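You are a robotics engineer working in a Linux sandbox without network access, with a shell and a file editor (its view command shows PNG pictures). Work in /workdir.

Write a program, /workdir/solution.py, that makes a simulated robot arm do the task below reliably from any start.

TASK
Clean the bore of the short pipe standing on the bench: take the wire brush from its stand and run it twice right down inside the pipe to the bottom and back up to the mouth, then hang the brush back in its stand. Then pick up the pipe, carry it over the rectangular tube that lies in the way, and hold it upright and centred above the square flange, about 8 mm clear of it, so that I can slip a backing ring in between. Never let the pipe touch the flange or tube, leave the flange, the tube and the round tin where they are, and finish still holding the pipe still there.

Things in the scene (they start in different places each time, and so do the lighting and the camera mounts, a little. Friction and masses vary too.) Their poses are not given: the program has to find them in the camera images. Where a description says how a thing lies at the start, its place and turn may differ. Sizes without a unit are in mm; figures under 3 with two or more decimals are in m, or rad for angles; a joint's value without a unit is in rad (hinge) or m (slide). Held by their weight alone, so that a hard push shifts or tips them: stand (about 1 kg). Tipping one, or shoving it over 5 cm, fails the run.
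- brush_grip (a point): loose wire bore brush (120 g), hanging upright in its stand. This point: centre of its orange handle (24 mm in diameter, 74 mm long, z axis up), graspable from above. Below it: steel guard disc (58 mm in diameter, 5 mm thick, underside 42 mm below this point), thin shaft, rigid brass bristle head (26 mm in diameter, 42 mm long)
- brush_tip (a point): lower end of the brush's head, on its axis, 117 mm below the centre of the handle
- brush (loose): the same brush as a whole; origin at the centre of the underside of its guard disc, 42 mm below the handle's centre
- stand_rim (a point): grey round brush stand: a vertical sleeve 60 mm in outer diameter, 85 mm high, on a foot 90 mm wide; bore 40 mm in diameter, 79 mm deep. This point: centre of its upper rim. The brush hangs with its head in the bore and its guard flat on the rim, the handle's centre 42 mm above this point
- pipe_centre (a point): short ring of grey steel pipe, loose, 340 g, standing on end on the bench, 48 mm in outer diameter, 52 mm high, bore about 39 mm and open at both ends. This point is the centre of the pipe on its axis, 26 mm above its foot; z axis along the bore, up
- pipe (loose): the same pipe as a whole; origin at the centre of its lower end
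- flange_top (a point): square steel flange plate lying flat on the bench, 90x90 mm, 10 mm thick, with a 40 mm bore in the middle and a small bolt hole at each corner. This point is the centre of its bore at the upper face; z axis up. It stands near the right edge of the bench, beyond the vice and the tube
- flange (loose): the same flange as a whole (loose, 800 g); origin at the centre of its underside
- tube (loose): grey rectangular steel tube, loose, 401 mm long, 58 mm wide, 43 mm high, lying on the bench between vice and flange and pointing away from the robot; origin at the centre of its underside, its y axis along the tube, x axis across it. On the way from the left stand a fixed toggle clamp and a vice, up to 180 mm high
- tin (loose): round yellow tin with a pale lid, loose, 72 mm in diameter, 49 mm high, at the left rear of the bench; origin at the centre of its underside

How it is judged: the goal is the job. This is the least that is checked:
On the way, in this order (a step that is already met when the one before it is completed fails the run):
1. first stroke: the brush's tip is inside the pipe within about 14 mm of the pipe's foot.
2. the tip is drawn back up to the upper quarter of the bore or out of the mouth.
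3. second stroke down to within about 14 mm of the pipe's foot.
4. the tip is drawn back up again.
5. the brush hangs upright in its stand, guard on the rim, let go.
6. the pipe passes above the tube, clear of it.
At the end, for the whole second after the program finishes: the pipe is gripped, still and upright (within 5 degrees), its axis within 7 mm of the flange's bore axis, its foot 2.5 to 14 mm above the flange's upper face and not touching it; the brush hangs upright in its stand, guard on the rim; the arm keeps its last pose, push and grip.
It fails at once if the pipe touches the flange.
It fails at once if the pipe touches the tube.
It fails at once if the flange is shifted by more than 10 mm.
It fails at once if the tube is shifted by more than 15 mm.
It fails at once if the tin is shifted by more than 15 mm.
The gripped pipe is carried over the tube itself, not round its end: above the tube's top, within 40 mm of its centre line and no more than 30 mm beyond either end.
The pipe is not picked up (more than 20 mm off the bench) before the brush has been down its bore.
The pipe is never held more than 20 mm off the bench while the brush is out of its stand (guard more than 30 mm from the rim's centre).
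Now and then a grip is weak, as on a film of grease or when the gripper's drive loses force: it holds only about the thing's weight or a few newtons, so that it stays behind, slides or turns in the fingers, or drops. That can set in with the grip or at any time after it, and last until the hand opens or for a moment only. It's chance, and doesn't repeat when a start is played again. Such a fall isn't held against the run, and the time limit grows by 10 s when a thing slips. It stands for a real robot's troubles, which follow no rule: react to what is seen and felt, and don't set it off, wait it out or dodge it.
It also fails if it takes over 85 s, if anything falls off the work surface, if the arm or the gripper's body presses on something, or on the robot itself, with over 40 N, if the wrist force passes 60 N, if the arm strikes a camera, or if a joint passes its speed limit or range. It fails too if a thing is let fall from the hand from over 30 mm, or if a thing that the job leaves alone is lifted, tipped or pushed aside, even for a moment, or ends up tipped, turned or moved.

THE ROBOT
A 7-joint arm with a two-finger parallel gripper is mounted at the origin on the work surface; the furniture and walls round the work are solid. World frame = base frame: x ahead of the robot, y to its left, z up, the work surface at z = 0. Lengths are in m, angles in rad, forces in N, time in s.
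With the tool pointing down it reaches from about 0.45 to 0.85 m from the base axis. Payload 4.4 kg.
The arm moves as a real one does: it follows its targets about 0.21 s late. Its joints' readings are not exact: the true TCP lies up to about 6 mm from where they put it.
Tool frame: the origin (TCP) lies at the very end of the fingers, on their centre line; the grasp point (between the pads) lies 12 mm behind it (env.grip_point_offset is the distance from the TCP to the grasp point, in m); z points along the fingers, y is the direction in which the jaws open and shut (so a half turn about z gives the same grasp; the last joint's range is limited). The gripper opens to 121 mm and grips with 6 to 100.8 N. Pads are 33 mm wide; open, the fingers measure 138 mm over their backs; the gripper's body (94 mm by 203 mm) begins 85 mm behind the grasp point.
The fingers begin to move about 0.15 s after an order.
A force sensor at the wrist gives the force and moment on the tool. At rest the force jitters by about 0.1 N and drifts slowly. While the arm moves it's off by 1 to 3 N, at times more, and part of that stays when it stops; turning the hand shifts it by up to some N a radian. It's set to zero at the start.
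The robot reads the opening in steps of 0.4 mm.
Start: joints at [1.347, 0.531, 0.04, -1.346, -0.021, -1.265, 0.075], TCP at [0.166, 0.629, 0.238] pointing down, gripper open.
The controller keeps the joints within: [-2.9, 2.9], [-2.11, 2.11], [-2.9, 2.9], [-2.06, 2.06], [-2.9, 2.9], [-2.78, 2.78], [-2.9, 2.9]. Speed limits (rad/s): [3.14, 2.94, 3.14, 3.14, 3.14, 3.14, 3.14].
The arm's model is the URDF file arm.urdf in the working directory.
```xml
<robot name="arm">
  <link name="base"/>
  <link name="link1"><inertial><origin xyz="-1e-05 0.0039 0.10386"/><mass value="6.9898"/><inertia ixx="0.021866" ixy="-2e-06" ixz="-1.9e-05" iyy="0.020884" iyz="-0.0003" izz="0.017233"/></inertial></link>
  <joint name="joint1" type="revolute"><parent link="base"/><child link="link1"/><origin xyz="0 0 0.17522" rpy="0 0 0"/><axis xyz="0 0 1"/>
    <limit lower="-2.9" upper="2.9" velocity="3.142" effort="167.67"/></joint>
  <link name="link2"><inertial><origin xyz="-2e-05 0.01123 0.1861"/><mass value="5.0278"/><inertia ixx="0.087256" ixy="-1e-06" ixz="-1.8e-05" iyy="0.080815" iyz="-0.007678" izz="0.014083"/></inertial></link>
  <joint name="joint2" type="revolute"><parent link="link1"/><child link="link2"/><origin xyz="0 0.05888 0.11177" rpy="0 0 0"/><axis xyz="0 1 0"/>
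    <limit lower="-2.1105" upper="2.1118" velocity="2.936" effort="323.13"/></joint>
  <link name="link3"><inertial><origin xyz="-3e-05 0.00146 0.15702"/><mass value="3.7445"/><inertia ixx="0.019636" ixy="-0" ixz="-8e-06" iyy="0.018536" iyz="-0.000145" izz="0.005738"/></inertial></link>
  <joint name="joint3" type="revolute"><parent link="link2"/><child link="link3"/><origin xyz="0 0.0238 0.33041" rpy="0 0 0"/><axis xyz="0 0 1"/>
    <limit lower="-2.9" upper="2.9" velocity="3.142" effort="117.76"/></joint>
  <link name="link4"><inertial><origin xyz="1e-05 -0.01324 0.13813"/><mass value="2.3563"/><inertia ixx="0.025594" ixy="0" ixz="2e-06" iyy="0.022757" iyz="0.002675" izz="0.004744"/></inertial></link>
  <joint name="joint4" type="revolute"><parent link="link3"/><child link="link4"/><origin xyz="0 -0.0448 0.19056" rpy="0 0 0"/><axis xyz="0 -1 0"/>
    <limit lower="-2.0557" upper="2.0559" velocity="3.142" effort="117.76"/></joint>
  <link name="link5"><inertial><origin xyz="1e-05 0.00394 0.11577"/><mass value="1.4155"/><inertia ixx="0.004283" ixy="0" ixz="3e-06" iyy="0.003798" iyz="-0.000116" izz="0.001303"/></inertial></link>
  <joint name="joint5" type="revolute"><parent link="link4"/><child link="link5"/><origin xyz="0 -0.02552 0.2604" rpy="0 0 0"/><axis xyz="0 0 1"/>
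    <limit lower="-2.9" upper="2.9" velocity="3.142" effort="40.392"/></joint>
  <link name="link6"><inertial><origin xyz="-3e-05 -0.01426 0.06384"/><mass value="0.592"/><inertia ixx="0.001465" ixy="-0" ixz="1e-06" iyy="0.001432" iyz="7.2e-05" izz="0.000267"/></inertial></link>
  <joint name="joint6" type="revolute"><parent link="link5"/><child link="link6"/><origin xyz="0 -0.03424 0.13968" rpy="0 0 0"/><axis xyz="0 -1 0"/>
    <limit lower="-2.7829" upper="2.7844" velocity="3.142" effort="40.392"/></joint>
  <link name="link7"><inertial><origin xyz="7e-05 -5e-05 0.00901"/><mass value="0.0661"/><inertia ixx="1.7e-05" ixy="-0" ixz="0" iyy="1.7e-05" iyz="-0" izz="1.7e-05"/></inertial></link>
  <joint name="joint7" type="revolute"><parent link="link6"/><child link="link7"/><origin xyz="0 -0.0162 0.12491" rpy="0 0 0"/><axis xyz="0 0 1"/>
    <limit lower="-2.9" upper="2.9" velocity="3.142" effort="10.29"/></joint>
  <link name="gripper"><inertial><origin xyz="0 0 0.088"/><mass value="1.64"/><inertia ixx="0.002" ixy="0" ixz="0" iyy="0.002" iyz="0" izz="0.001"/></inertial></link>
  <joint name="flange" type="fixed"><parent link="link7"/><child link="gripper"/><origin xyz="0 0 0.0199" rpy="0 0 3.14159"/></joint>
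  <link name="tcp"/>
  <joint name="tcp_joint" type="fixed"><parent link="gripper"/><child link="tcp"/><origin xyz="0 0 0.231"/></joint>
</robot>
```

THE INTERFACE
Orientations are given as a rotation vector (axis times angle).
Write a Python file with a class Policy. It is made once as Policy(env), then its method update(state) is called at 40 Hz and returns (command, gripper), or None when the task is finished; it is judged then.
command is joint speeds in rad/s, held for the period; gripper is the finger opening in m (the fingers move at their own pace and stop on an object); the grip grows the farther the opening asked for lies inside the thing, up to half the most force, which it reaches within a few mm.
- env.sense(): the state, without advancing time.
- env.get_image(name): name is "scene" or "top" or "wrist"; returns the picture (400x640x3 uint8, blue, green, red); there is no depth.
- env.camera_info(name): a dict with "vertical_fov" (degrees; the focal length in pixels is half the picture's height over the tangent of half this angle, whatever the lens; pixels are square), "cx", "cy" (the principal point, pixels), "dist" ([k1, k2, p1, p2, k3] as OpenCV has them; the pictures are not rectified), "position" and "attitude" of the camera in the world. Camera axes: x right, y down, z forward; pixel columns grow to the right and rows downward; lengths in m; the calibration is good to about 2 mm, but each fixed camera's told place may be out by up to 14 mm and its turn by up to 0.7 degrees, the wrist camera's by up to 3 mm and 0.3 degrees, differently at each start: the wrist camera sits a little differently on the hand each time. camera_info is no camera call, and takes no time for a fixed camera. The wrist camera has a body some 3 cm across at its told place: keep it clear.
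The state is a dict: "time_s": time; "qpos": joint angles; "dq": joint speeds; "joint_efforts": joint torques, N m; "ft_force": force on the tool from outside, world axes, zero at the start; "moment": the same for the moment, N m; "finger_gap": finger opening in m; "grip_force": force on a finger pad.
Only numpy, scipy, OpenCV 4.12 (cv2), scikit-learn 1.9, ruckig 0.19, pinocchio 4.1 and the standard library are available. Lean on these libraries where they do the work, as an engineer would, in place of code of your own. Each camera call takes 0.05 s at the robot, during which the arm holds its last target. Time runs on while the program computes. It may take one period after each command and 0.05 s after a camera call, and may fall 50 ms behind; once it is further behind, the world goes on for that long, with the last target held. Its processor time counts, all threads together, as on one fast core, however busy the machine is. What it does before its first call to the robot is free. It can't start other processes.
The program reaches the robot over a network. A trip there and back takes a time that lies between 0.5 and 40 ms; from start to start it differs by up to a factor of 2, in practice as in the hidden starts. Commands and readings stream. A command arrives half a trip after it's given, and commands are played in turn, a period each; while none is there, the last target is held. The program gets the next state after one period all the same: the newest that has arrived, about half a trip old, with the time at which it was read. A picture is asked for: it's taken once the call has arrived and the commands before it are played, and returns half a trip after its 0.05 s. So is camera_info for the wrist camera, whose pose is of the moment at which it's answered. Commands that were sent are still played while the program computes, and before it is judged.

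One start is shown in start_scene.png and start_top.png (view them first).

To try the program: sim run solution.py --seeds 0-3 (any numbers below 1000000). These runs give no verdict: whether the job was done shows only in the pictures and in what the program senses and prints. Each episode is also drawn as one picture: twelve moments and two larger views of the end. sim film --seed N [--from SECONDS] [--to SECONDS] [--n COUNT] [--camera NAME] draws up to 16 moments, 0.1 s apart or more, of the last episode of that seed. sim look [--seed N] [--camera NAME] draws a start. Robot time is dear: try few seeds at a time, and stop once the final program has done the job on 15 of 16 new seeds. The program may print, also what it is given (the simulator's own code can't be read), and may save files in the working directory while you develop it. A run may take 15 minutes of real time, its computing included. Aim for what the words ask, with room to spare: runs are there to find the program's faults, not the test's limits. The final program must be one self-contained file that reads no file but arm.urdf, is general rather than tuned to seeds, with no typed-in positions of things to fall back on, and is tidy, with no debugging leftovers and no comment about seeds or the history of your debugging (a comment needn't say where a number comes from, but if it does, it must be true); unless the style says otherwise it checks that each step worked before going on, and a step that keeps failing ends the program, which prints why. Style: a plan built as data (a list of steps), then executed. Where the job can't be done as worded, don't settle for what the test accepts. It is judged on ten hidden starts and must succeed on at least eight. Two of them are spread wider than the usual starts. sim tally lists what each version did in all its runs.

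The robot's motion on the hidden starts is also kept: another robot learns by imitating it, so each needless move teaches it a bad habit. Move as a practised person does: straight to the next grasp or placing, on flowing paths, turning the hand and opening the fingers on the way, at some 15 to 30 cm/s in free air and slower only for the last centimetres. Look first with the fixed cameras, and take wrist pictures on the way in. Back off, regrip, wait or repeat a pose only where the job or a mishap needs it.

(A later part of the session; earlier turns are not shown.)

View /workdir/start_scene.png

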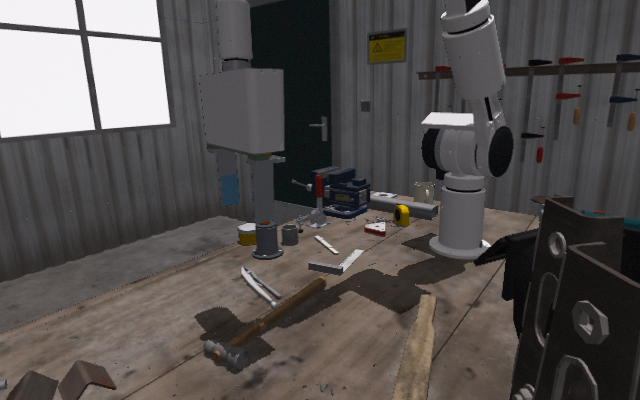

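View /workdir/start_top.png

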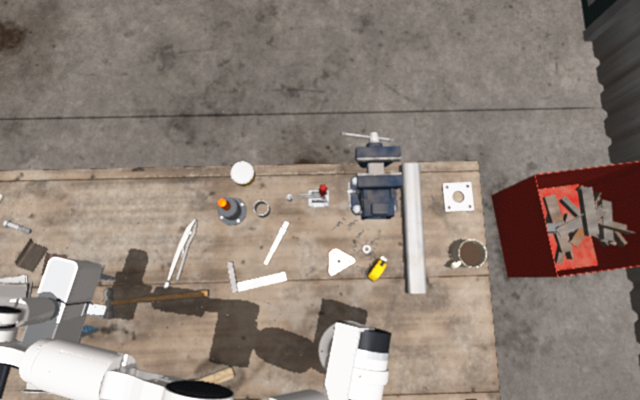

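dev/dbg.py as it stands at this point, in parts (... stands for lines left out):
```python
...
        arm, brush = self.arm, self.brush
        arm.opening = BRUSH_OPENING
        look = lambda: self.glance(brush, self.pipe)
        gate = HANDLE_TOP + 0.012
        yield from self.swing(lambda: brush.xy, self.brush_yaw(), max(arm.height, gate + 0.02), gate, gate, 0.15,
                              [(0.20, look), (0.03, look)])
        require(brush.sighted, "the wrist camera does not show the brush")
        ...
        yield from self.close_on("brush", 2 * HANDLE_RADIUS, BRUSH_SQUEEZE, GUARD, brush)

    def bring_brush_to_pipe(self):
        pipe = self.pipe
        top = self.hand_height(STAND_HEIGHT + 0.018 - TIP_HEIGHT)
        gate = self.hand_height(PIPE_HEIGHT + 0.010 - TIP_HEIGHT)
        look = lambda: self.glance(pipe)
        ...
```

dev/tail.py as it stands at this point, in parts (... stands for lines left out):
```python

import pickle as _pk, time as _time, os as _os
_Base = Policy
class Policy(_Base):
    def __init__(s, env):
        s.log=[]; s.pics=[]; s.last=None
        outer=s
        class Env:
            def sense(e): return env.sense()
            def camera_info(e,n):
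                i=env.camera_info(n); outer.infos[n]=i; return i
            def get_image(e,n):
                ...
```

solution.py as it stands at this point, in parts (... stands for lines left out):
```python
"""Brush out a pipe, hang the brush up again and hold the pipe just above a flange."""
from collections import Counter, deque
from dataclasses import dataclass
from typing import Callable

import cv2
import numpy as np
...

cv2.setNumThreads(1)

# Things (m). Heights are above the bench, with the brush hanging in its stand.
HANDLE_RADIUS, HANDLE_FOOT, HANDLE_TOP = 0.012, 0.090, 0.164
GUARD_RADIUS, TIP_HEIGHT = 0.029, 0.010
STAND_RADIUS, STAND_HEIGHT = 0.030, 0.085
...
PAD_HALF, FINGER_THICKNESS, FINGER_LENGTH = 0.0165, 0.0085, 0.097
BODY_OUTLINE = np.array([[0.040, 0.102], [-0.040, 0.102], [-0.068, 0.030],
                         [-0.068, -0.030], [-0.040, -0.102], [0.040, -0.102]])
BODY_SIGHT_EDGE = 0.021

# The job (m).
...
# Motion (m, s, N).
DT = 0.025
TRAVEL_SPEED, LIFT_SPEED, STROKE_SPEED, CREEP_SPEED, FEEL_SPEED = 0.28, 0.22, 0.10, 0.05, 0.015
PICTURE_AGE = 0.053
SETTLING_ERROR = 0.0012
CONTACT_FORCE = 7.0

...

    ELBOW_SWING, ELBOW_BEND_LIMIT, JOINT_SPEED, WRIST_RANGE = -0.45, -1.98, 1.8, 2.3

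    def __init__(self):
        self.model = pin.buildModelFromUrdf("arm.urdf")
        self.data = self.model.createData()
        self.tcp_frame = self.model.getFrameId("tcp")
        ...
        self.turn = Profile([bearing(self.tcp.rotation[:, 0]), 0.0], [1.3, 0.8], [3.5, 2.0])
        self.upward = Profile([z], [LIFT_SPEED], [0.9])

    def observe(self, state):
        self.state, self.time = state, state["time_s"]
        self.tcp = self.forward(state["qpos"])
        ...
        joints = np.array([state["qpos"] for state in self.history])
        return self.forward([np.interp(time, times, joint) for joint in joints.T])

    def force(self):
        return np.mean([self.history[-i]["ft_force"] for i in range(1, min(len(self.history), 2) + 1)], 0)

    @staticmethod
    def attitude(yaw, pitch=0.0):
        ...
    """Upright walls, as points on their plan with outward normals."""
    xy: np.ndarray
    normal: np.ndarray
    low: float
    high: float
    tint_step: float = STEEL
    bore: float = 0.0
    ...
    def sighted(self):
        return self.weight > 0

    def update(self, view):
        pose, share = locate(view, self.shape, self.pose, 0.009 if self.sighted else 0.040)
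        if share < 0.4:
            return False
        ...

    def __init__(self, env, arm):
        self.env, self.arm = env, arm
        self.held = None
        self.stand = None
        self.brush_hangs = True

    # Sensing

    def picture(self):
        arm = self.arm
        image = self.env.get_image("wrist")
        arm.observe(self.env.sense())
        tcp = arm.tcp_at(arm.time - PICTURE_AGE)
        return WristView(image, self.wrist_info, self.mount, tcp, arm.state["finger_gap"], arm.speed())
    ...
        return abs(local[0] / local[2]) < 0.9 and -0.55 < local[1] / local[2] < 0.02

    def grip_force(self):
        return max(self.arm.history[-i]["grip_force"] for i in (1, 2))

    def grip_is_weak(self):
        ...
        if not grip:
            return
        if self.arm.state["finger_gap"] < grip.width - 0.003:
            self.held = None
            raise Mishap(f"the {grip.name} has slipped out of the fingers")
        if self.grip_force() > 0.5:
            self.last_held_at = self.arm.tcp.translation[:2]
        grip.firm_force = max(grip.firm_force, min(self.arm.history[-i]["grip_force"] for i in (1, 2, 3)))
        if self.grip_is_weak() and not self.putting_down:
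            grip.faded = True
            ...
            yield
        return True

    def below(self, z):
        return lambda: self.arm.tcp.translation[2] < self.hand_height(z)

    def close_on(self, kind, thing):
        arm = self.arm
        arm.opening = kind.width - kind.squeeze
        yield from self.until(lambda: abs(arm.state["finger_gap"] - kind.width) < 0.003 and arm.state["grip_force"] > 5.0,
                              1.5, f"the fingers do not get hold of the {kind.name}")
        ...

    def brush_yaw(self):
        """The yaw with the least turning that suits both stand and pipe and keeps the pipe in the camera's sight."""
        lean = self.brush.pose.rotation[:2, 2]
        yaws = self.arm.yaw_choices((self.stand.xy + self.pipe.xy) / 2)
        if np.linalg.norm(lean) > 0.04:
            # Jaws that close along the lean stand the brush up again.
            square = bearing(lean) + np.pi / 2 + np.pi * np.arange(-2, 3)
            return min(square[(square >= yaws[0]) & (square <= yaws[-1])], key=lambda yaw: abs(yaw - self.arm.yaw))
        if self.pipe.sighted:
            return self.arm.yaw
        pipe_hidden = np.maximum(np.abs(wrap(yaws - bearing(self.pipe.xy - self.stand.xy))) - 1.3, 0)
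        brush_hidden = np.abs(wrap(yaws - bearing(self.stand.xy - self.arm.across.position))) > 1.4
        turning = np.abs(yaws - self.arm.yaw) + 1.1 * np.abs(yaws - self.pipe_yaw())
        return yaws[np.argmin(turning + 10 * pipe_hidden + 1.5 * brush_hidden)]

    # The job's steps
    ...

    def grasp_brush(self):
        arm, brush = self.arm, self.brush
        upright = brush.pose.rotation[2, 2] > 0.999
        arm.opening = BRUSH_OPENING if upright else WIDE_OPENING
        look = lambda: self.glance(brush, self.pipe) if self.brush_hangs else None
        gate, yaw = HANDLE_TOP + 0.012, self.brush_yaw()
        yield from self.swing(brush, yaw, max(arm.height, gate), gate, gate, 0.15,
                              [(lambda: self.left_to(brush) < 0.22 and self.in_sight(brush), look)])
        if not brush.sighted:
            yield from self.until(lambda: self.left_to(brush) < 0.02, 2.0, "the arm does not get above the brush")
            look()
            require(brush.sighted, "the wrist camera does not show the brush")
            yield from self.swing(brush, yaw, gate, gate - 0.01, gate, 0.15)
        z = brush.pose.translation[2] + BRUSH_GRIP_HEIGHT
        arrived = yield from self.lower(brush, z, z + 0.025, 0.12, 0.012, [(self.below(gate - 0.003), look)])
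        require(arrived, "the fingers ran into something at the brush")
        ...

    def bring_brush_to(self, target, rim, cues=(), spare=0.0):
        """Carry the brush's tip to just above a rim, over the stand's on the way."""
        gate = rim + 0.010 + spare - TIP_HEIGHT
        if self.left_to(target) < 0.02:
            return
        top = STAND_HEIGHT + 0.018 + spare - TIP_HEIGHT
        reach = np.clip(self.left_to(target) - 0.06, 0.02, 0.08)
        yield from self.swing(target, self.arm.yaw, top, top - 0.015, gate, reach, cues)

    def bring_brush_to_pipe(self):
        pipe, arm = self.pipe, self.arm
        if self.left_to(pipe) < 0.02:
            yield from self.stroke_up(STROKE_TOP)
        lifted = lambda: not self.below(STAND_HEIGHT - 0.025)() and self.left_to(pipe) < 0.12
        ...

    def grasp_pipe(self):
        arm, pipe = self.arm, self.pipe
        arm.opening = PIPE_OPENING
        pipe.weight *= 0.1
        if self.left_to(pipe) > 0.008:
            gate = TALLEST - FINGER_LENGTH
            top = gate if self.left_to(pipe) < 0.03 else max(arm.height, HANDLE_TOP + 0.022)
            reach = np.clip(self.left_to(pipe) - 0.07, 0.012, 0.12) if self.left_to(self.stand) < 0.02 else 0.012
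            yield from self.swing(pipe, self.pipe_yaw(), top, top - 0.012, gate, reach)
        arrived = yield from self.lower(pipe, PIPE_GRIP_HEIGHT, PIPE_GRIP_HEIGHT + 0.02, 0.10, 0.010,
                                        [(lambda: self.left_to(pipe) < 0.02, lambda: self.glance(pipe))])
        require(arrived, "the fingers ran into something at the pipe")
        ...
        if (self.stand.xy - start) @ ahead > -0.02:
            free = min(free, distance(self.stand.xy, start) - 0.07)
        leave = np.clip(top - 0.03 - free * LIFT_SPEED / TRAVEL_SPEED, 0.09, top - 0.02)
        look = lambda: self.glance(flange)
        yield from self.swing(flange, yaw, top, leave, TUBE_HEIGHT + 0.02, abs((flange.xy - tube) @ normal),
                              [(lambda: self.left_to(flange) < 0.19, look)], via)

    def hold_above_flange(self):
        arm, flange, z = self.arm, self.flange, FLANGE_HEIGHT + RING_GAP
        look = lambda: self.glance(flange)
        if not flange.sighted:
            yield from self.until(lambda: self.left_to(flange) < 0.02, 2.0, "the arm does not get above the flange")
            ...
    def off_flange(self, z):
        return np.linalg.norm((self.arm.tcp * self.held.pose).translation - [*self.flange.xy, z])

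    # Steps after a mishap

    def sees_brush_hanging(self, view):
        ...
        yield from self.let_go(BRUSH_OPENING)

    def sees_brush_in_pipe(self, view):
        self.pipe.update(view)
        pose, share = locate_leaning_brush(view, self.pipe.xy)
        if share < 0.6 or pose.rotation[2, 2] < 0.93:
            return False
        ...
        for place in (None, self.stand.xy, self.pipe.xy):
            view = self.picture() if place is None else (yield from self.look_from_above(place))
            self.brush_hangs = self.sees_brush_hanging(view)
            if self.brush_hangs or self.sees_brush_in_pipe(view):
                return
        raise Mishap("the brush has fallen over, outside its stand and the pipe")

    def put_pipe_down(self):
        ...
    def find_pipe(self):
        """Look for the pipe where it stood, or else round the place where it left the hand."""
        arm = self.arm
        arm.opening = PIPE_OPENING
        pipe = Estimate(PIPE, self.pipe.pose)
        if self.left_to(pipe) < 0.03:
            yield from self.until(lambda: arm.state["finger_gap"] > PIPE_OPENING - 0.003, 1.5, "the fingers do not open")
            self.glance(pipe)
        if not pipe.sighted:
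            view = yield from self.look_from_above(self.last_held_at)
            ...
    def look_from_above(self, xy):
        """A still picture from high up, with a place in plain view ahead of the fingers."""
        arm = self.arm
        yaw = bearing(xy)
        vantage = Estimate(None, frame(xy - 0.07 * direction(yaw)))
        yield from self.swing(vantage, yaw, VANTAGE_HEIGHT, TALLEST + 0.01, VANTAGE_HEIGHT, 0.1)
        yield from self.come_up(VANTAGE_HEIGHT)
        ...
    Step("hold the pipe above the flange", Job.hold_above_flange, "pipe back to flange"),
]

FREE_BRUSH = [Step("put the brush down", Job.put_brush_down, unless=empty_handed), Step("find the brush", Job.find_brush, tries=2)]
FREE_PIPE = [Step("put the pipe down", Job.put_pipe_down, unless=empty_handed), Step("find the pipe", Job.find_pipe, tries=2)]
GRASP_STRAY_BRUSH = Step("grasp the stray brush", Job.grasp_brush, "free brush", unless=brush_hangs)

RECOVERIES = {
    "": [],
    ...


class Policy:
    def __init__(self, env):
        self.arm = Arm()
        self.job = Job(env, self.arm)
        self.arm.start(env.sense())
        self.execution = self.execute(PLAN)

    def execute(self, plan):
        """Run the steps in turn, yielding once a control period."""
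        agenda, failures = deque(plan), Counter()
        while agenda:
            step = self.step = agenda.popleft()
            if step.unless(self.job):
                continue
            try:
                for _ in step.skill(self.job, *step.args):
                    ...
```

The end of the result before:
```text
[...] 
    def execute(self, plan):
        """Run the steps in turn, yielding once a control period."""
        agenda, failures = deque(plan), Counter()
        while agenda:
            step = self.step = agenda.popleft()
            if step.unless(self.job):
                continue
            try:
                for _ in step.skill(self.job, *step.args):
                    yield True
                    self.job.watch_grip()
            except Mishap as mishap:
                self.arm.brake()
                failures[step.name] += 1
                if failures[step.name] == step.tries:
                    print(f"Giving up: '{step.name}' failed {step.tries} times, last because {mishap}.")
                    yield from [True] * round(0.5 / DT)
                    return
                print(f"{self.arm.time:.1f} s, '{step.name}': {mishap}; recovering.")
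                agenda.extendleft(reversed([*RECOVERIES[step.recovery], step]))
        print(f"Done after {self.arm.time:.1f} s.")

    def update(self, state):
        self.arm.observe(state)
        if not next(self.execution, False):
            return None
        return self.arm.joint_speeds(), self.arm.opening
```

```bash
cd /workdir; python3 - <<'E'
s=open('solution.py').read()
def between(a,b,new):
    global s
    i=s.index(a); j=s.index(b,i) if b else len(s); s=s[:i]+new+s[j:]
def rep(a,b):
    global s
    assert s.count(a)==1,(a,s.count(a)); s=s.replace(a,b)
rep('''"""Brush out a pipe, hang the brush up again and hold the pipe just above a flange."""''',
'''"""Brush out a pipe, hang the brush up again and hold the pipe just above a flange.

The top camera gives rough places, and wrist pictures taken on the way refine them. The job itself is PLAN, at the
end of this file. Every step checks its outcome; after a mishap the steps in RECOVERIES restore what it needs.
"""''')
rep("BODY_SIGHT_EDGE = 0.021","BODY_SIGHT_EDGE = 0.021     # the wrist camera sees past the body only on its own side of this x")
rep("PICTURE_AGE = 0.053\nSETTLING_ERROR = 0.0012","PICTURE_AGE = 0.053         # how much older a picture is than the state that follows it\nSETTLING_ERROR = 0.0012     # how far above its target the arm comes to rest after going down")
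rep("HANDLE_RADIUS, HANDLE_FOOT","HANDLE_RADIUS, HANDLE_FOOT") if False else None
rep("# Things (m). Heights are above the bench, with the brush hanging in its stand.","# Things (m). Heights are above the bench. The brush's origin is the point of the bench under it as it hangs.")
between("    def __init__(self):\n        self.model","    def observe",'''    def __init__(self, env):
        self.model = pin.buildModelFromUrdf("arm.urdf")
        self.data = self.model.createData()
        self.tcp_frame = self.model.getFrameId("tcp")
        self.history = deque(maxlen=40)
        self.observe(env.sense())
        self.q, self.opening = np.array(self.state["qpos"]), self.state["finger_gap"]
        x, y, z = self.tcp.translation
        self.across = Profile([x, y], [TRAVEL_SPEED] * 2, [0.8] * 2)
        self.turn = Profile([bearing(self.tcp.rotation[:, 0]), 0.0], [1.3, 0.8], [3.5, 2.0])
        self.upward = Profile([z], [LIFT_SPEED], [0.9])

''')
rep('''        self.arm = Arm()
        self.job = Job(env, self.arm)
        self.arm.start(env.sense())
''','''        self.arm = Arm(env)
        self.job = Job(env, self.arm)
''')
rep("step = self.step = agenda","step = agenda")
rep('''        return np.mean([self.history[-i]["ft_force"] for i in range(1, min(len(self.history), 2) + 1)], 0)
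''','''        return np.mean(self.recent("ft_force", 2), 0)
''')
rep('''    def force(self):''','''    def recent(self, reading, count):
        return [state[reading] for state in list(self.history)[-count:]]

    def force(self):''')
rep('max(self.arm.history[-i]["grip_force"] for i in (1, 2))','max(self.arm.recent("grip_force", 2))')
rep('min(self.arm.history[-i]["grip_force"] for i in (1, 2, 3))','min(self.arm.recent("grip_force", 3))')
rep('''        self.held = None
        self.stand = None
        self.brush_hangs = True
''','''        self.held, self.putting_down, self.last_held_at = None, False, None
        self.brush_hangs = True
''')
rep('''    def below(self, z):''','''    def make_sure_of(self, target, name, z):
        """If no picture on the way has shown the target, look now and line up with it at height `z`."""
        if not target.sighted:
            yield from self.until(lambda: self.left_to(target) < 0.02, 2.0, f"the arm does not get above the {name}")
            self.glance(target)
            require(target.sighted, f"the wrist camera does not show the {name}")
            yield from self.swing(target, self.arm.turn.goal[0], z, -np.inf, z, 1.0)

    def open_fingers(self, opening):
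        self.arm.opening = opening
        yield from self.until(lambda: self.arm.state["finger_gap"] > opening - 0.004, 1.5, "the fingers do not open")

    def below(self, z):''')
between("        if not brush.sighted:\n","        z = brush.pose",'''        yield from self.make_sure_of(brush, "brush", gate)
        yield from self.open_fingers(arm.opening)
''')
rep('''        gate, yaw = HANDLE_TOP + 0.012, self.brush_yaw()
        yield from self.swing(brush, yaw,''','''        gate = HANDLE_TOP + 0.012
        yield from self.swing(brush, self.brush_yaw(),''')
rep('''        upright = brush.pose.rotation[2, 2] > 0.999
        arm.opening = BRUSH_OPENING if upright else WIDE_OPENING
''','''        arm.opening = WIDE_OPENING if brush.leans else BRUSH_OPENING
''')
rep('''    def update(self, view):
        pose, share''','''    @property
    def leans(self):
        return self.pose.rotation[2, 2] < np.cos(0.04)

    def update(self, view):
        pose, share''')
between("        lean = self.brush.pose.rotation[:2, 2]","        pipe_hidden =",'''        yaws = self.arm.yaw_choices((self.stand.xy + self.pipe.xy) / 2)
        if self.brush.leans:
            # Jaws that close along the lean stand the brush up again.
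            square = bearing(self.brush.pose.rotation[:, 2]) + np.pi / 2 + np.pi * np.arange(-2, 3)
            return min(square[(square >= yaws[0]) & (square <= yaws[-1])], key=lambda yaw: abs(yaw - self.arm.yaw))
        if not self.brush_hangs:
            return self.arm.yaw
''')
rep("1.5 * brush_hidden)]","1.5 * brush_hidden * (not self.brush.sighted))]")
between("        gate = rim + 0.010 + spare","        top = STAND_HEIGHT + 0.018 + spare",'''        in_bore = self.left_to(target) < 0.02 and self.below(rim - 0.003 - TIP_HEIGHT)()
        if in_bore or distance(self.arm.tcp.translation, self.hand_over(target.xy)) < 0.004:
            return
        gate = rim + 0.010 + spare - TIP_HEIGHT
''')
rep("pipe, arm = self.pipe, self.arm\n        if self.left_to(pipe) < 0.02:","pipe = self.pipe\n        if self.left_to(pipe) < 0.02:")
between("        arm.opening = PIPE_OPENING\n        pipe.weight *= 0.1","        arrived = yield from self.lower(pipe, PIPE_GRIP",'''        arm.opening, self.last_held_at = PIPE_OPENING, pipe.xy
        pipe.weight *= 0.1      # the brush may have nudged it
        gate = TALLEST - FINGER_LENGTH
        if self.left_to(pipe) > 0.008:
            top = gate if self.left_to(pipe) < 0.03 else max(arm.height, HANDLE_TOP + 0.022)
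            reach = np.clip(self.left_to(pipe) - 0.07, 0.012, 0.12) if self.left_to(self.stand) < 0.02 else 0.012
            yield from self.swing(pipe, self.pipe_yaw(), top, top - 0.012, gate, reach)
        yield from self.make_sure_of(pipe, "pipe", gate)
''')
between("        look = lambda: self.glance(flange)\n        yield from self.swing(flange","    # Steps after",'''        gate = TUBE_HEIGHT + 0.02
        yield from self.swing(flange, yaw, top, leave, gate, abs((flange.xy - tube) @ normal),
                              [(lambda: self.left_to(flange) < 0.19, lambda: self.glance(flange))], via)
        yield from self.make_sure_of(flange, "flange", gate)

    def hold_above_flange(self):
        arm, flange, z = self.arm, self.flange, FLANGE_HEIGHT + RING_GAP

        def in_place():
            return np.linalg.norm((arm.tcp * self.held.pose).translation - [*flange.xy, z]) < 0.003

        arrived = yield from self.lower(flange, z, z + 0.012, CREEP_SPEED, 0.002,
                                        [(self.below(z + 0.07), lambda: self.glance(flange))])
        require(arrived, "the pipe ran into something above the flange")
        for _ in range(3):
            arm.head_for(self.hand_over(flange.xy), arm.turn.goal[0], self.pitch())
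            arm.rise_to(self.hand_height(z) - SETTLING_ERROR, CREEP_SPEED)
            yield from self.until(lambda: in_place() and arm.speed() < 0.004 and arm.still_to_go() < 1e-4,
                                  2.5, "the arm does not settle above the flange")
            if not self.glance(flange) and in_place():
                return
        raise Mishap("the pipe keeps sliding in the fingers")

''')
rep("        self.pipe.update(view)\n        pose, share = locate_leaning","        pose, share = locate_leaning")
rep('''            if self.brush_hangs or self.sees_brush_in_pipe(view):
                return
''','''            if self.brush_hangs:
                self.pipe = Estimate(PIPE, self.pipe.pose)      # it may have been knocked: look for it afresh
            if self.brush_hangs or self.sees_brush_in_pipe(view):
                return
''')
rep('''            yield from self.until(lambda: arm.state["finger_gap"] > PIPE_OPENING - 0.003, 1.5, "the fingers do not open")
''','''            yield from self.open_fingers(PIPE_OPENING)
''')
rep('''        arm = self.arm
        arm.opening = PIPE_OPENING
        pipe = Estimate''','''        self.arm.opening = PIPE_OPENING
        pipe = Estimate''')
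rep('''        arm = self.arm
        yaw = bearing(xy)
''','''        yaw = bearing(xy)
''')
rep('''FREE_BRUSH = [Step("put the brush down", Job.put_brush_down, unless=empty_handed), Step("find the brush", Job.find_brush, tries=2)]
FREE_PIPE = [Step("put the pipe down", Job.put_pipe_down, unless=empty_handed), Step("find the pipe", Job.find_pipe, tries=2)]''',
'''FREE_BRUSH = [Step("put the brush down", Job.put_brush_down, unless=empty_handed),
              Step("find the brush", Job.find_brush, tries=2)]
FREE_PIPE = [Step("put the pipe down", Job.put_pipe_down, unless=empty_handed),
             Step("find the pipe", Job.find_pipe, tries=2)]''')
rep("    low: float\n","    low: float | np.ndarray\n")
open('solution.py','w').write(s)
t=open('dev/tail.py').read()
t=t.replace("class Policy(_Base):\n","class Policy(_Base):\n    @property\n    def step(s):\n        f=s.execution.gi_frame\n        if f is not None: s._step=f.f_locals['step']\n        return s._step\n")
open('dev/tail.py','w').write(t)
E
cat > dev/fuzz.py <<'E'
import sys,os; sys.path.insert(0,'/workdir'); os.chdir('/workdir')
import numpy as np, solution as S, pinocchio as pin, cv2, io, contextlib, types
from multiprocessing import Pool
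def run(seed):
    r=np.random.default_rng(seed)
    while True:
        st,pp,tin=[np.array([r.uniform(.30,.57),r.uniform(.14,.65)]) for _ in range(3)]
        if min(S.distance(st,pp)-.09,S.distance(pp,tin)-.082,S.distance(st,tin)-.09,np.hypot(*pp)-.44,np.hypot(*st)-.44,.85-np.hypot(*pp),.85-np.hypot(*st),S.distance(pp,(.463,.17))-.06,S.distance(st,(.463,.17))-.08,S.distance(pp,(.463,.064))-.115,st[1]-.2)>0: break
    fl=np.array([r.uniform(.36,.54),r.uniform(-.41,-.33)]); ang=r.uniform(-.3,.2); tc=np.array([r.uniform(.3,.4),-.235]); err=r.uniform(-.02,.02,2)
    q0=np.array([1.347,0.531,0.04,-1.346,-0.021,-1.265,0.075]); E=types.SimpleNamespace(q=q0.copy(),t=0,gap=.121,f=0.)
    sense=lambda:dict(time_s=E.t,qpos=E.q.copy(),ft_force=np.zeros(3),finger_gap=E.gap,grip_force=E.f)
    def survey(j):
        j.mount=pin.SE3(np.array([[0,-.979,-.2036],[1,0,0],[0,-.2036,.979]]),np.array([.067,-.012,-.211]))
        j.rough_stand,j.tin,j.rough_flange=st+err,tin+err,S.frame(fl+err); j.tube_centre,j.tube_axis=tc+err,S.direction(ang); j.clamp=np.array([.463,.064])+err
        j.pipe=S.Estimate(S.PIPE,S.frame(pp+err)); j.brush=j.stand=S.Estimate(S.HANDLE,S.frame(st+err)); yield
    def upd(e,v):
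        e.pose=S.frame({id(S.PIPE):pp,id(S.HANDLE):st,id(S.FLANGE):fl}[id(e.shape)]); e.weight=1; return True
    S.Estimate.update=upd; S.Job.picture=lambda j:types.SimpleNamespace(tcp=j.arm.tcp,hide=lambda p:0); S.Job.sees_brush_hanging=lambda j,v:True
    S.BrushGrip.band=lambda g,v:.15; S.PipeGrip.fit=lambda g,*a,**k:(np.zeros(2),.5)
    S.PLAN[0]=S.Step('survey',survey); out=io.StringIO()
    with contextlib.redirect_stdout(out):
        P=S.Policy(types.SimpleNamespace(sense=sense)); tg=[q0.copy()]*4; M=dict(ik=0,q=0,v=0,q3=0,clr=1,cross=1,held=1)
        while (c:=P.update(sense())) is not None:
            tg.append(tg[-1]+c[0]*.025); E.q+=(tg[-4]-E.q)*.19; E.t+=.025; a=P.arm; T=a.tcp; p=T.translation
            w=.024 if p[2]>.09 and not isinstance(P.job.held,S.PipeGrip) else .048
            E.gap+=np.clip(max(c[1],w)-E.gap,-.004,.004); E.f=20.*(E.gap<w+1e-4)
            M['ik']=max(M['ik'],np.linalg.norm(a.forward(a.q).translation-np.r_[a.across.position,a.height])); M['q']=max(M['q'],abs(a.q[6])); M['v']=max(M['v'],abs(c[0]).max()); M['q3']=min(M['q3'],a.q[2])
            h=P.job.held; half=E.gap/2+.0085; fg=np.array([[.0165,half],[-.0165,half],[-.0165,-half],[.0165,-half]],np.float32)
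            obs=[(tin,.036,.049),(np.array([.463,.064]),.012,.175),(np.array([.46,.17]),.012,.05),(st,.03,.09)]+[(np.array([x,y]),.03,.18) for x in (.43,.48,.53,.58) for y in (-.04,-.09,-.14)]
            if not isinstance(h,S.BrushGrip) and S.distance(p,st)>.012: obs.append((st,.012,.164))
            for pl,rad,hh in obs:
                loc=tuple((pl-p[:2])@T.rotation[:2,:2])
                for poly,z in ((fg,p[2]),(S.BODY_OUTLINE.astype(np.float32),p[2]+.097)): M['clr']=min(M['clr'],max(-cv2.pointPolygonTest(poly,loc,True)-rad,z-hh))
                if h:
                    o=(T*h.pose).translation; R,z=(.013,o[2]+.01) if h.name=='brush' else (.024,o[2])
                    if h.name=='brush' and pl is st: 
                        d=S.distance(o,pl); M['held']=min(M['held'],max(d-.043,.007-d,z-.085))
                    else: M['held']=min(M['held'],max(S.distance(o,pl)-R-rad,z-hh))
            if h and h.name=='brush':
                o=(T*h.pose).translation; d=S.distance(o,pp); M['held']=min(M['held'],max(d-.037,.0065-d,o[2]+.01-.052))
            if h and h.name=='pipe':
                o=(T*h.pose).translation; n=(o[:2]-tc)@S.direction(ang+np.pi/2)
                if abs(n)<.02: M['cross']=min(M['cross'],.2-abs((o[:2]-tc)@S.direction(ang)))
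                M['held']=min(M['held'],max(abs(n)-.053,o[2]-.043))
    return seed,M,out.getvalue(),E.t,st,pp,fl
if __name__=='__main__':
    R=Pool(4).map(run,range(240))
    for k,f in (('ik',max),('q',max),('v',max),('q3',min),('clr',min),('cross',min),('held',min)):
        b=f(R,key=lambda r:r[1][k]); print(k,np.round(sorted([r[1][k] for r in R],reverse=f is max)[:6],4),b[0],b[4:])
    print('time',np.percentile([r[3] for r in R],[0,50,100])); print([(r[0],r[2]) for r in R if not r[2].startswith('Done')])
E
python3 dev/fuzz.py
```

```text
ik [0.0192 0.0188 0.018  0.0178 0.0173 0.0167] 80 (array([0.47715598, 0.52103302]), array([0.33532323, 0.3184008 ]), array([ 0.3893894 , -0.37090272]))
q [2.4467 2.4447 2.4404 2.4083 2.3533 2.3168] 159 (array([0.51868409, 0.43396512]), array([0.39745977, 0.28776528]), array([ 0.53996967, -0.3372587 ]))
v [1.8 1.8 1.8 1.8 1.8 1.8] 9 (array([0.53230629, 0.60830119]), array([0.30717869, 0.36299648]), array([ 0.36101269, -0.34355029]))
q3 [-0.9428 -0.7644 -0.7585 -0.7469 -0.7216 -0.6814] 9 (array([0.53230629, 0.60830119]), array([0.30717869, 0.36299648]), array([ 0.36101269, -0.34355029]))
clr [0.0127 0.0128 0.0128 0.0129 0.013  0.013 ] 96 (array([0.33691088, 0.37584426]), array([0.55334519, 0.4465495 ]), array([ 0.46045762, -0.35707859]))
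cross [0.0039 0.0045 0.0104 0.0128 0.013  0.0161] 197 (array([0.55233286, 0.54056808]), array([0.51588211, 0.43133135]), array([ 0.53690684, -0.40823433]))
held [-0.0061  0.0018  0.0046  0.0047  0.0047  0.0047] 28 (array([0.32310759, 0.5147603 ]), array([0.42920107, 0.2898408 ]), array([ 0.52207037, -0.33313512]))
time [15.55 17.35 20.65]
[]
```

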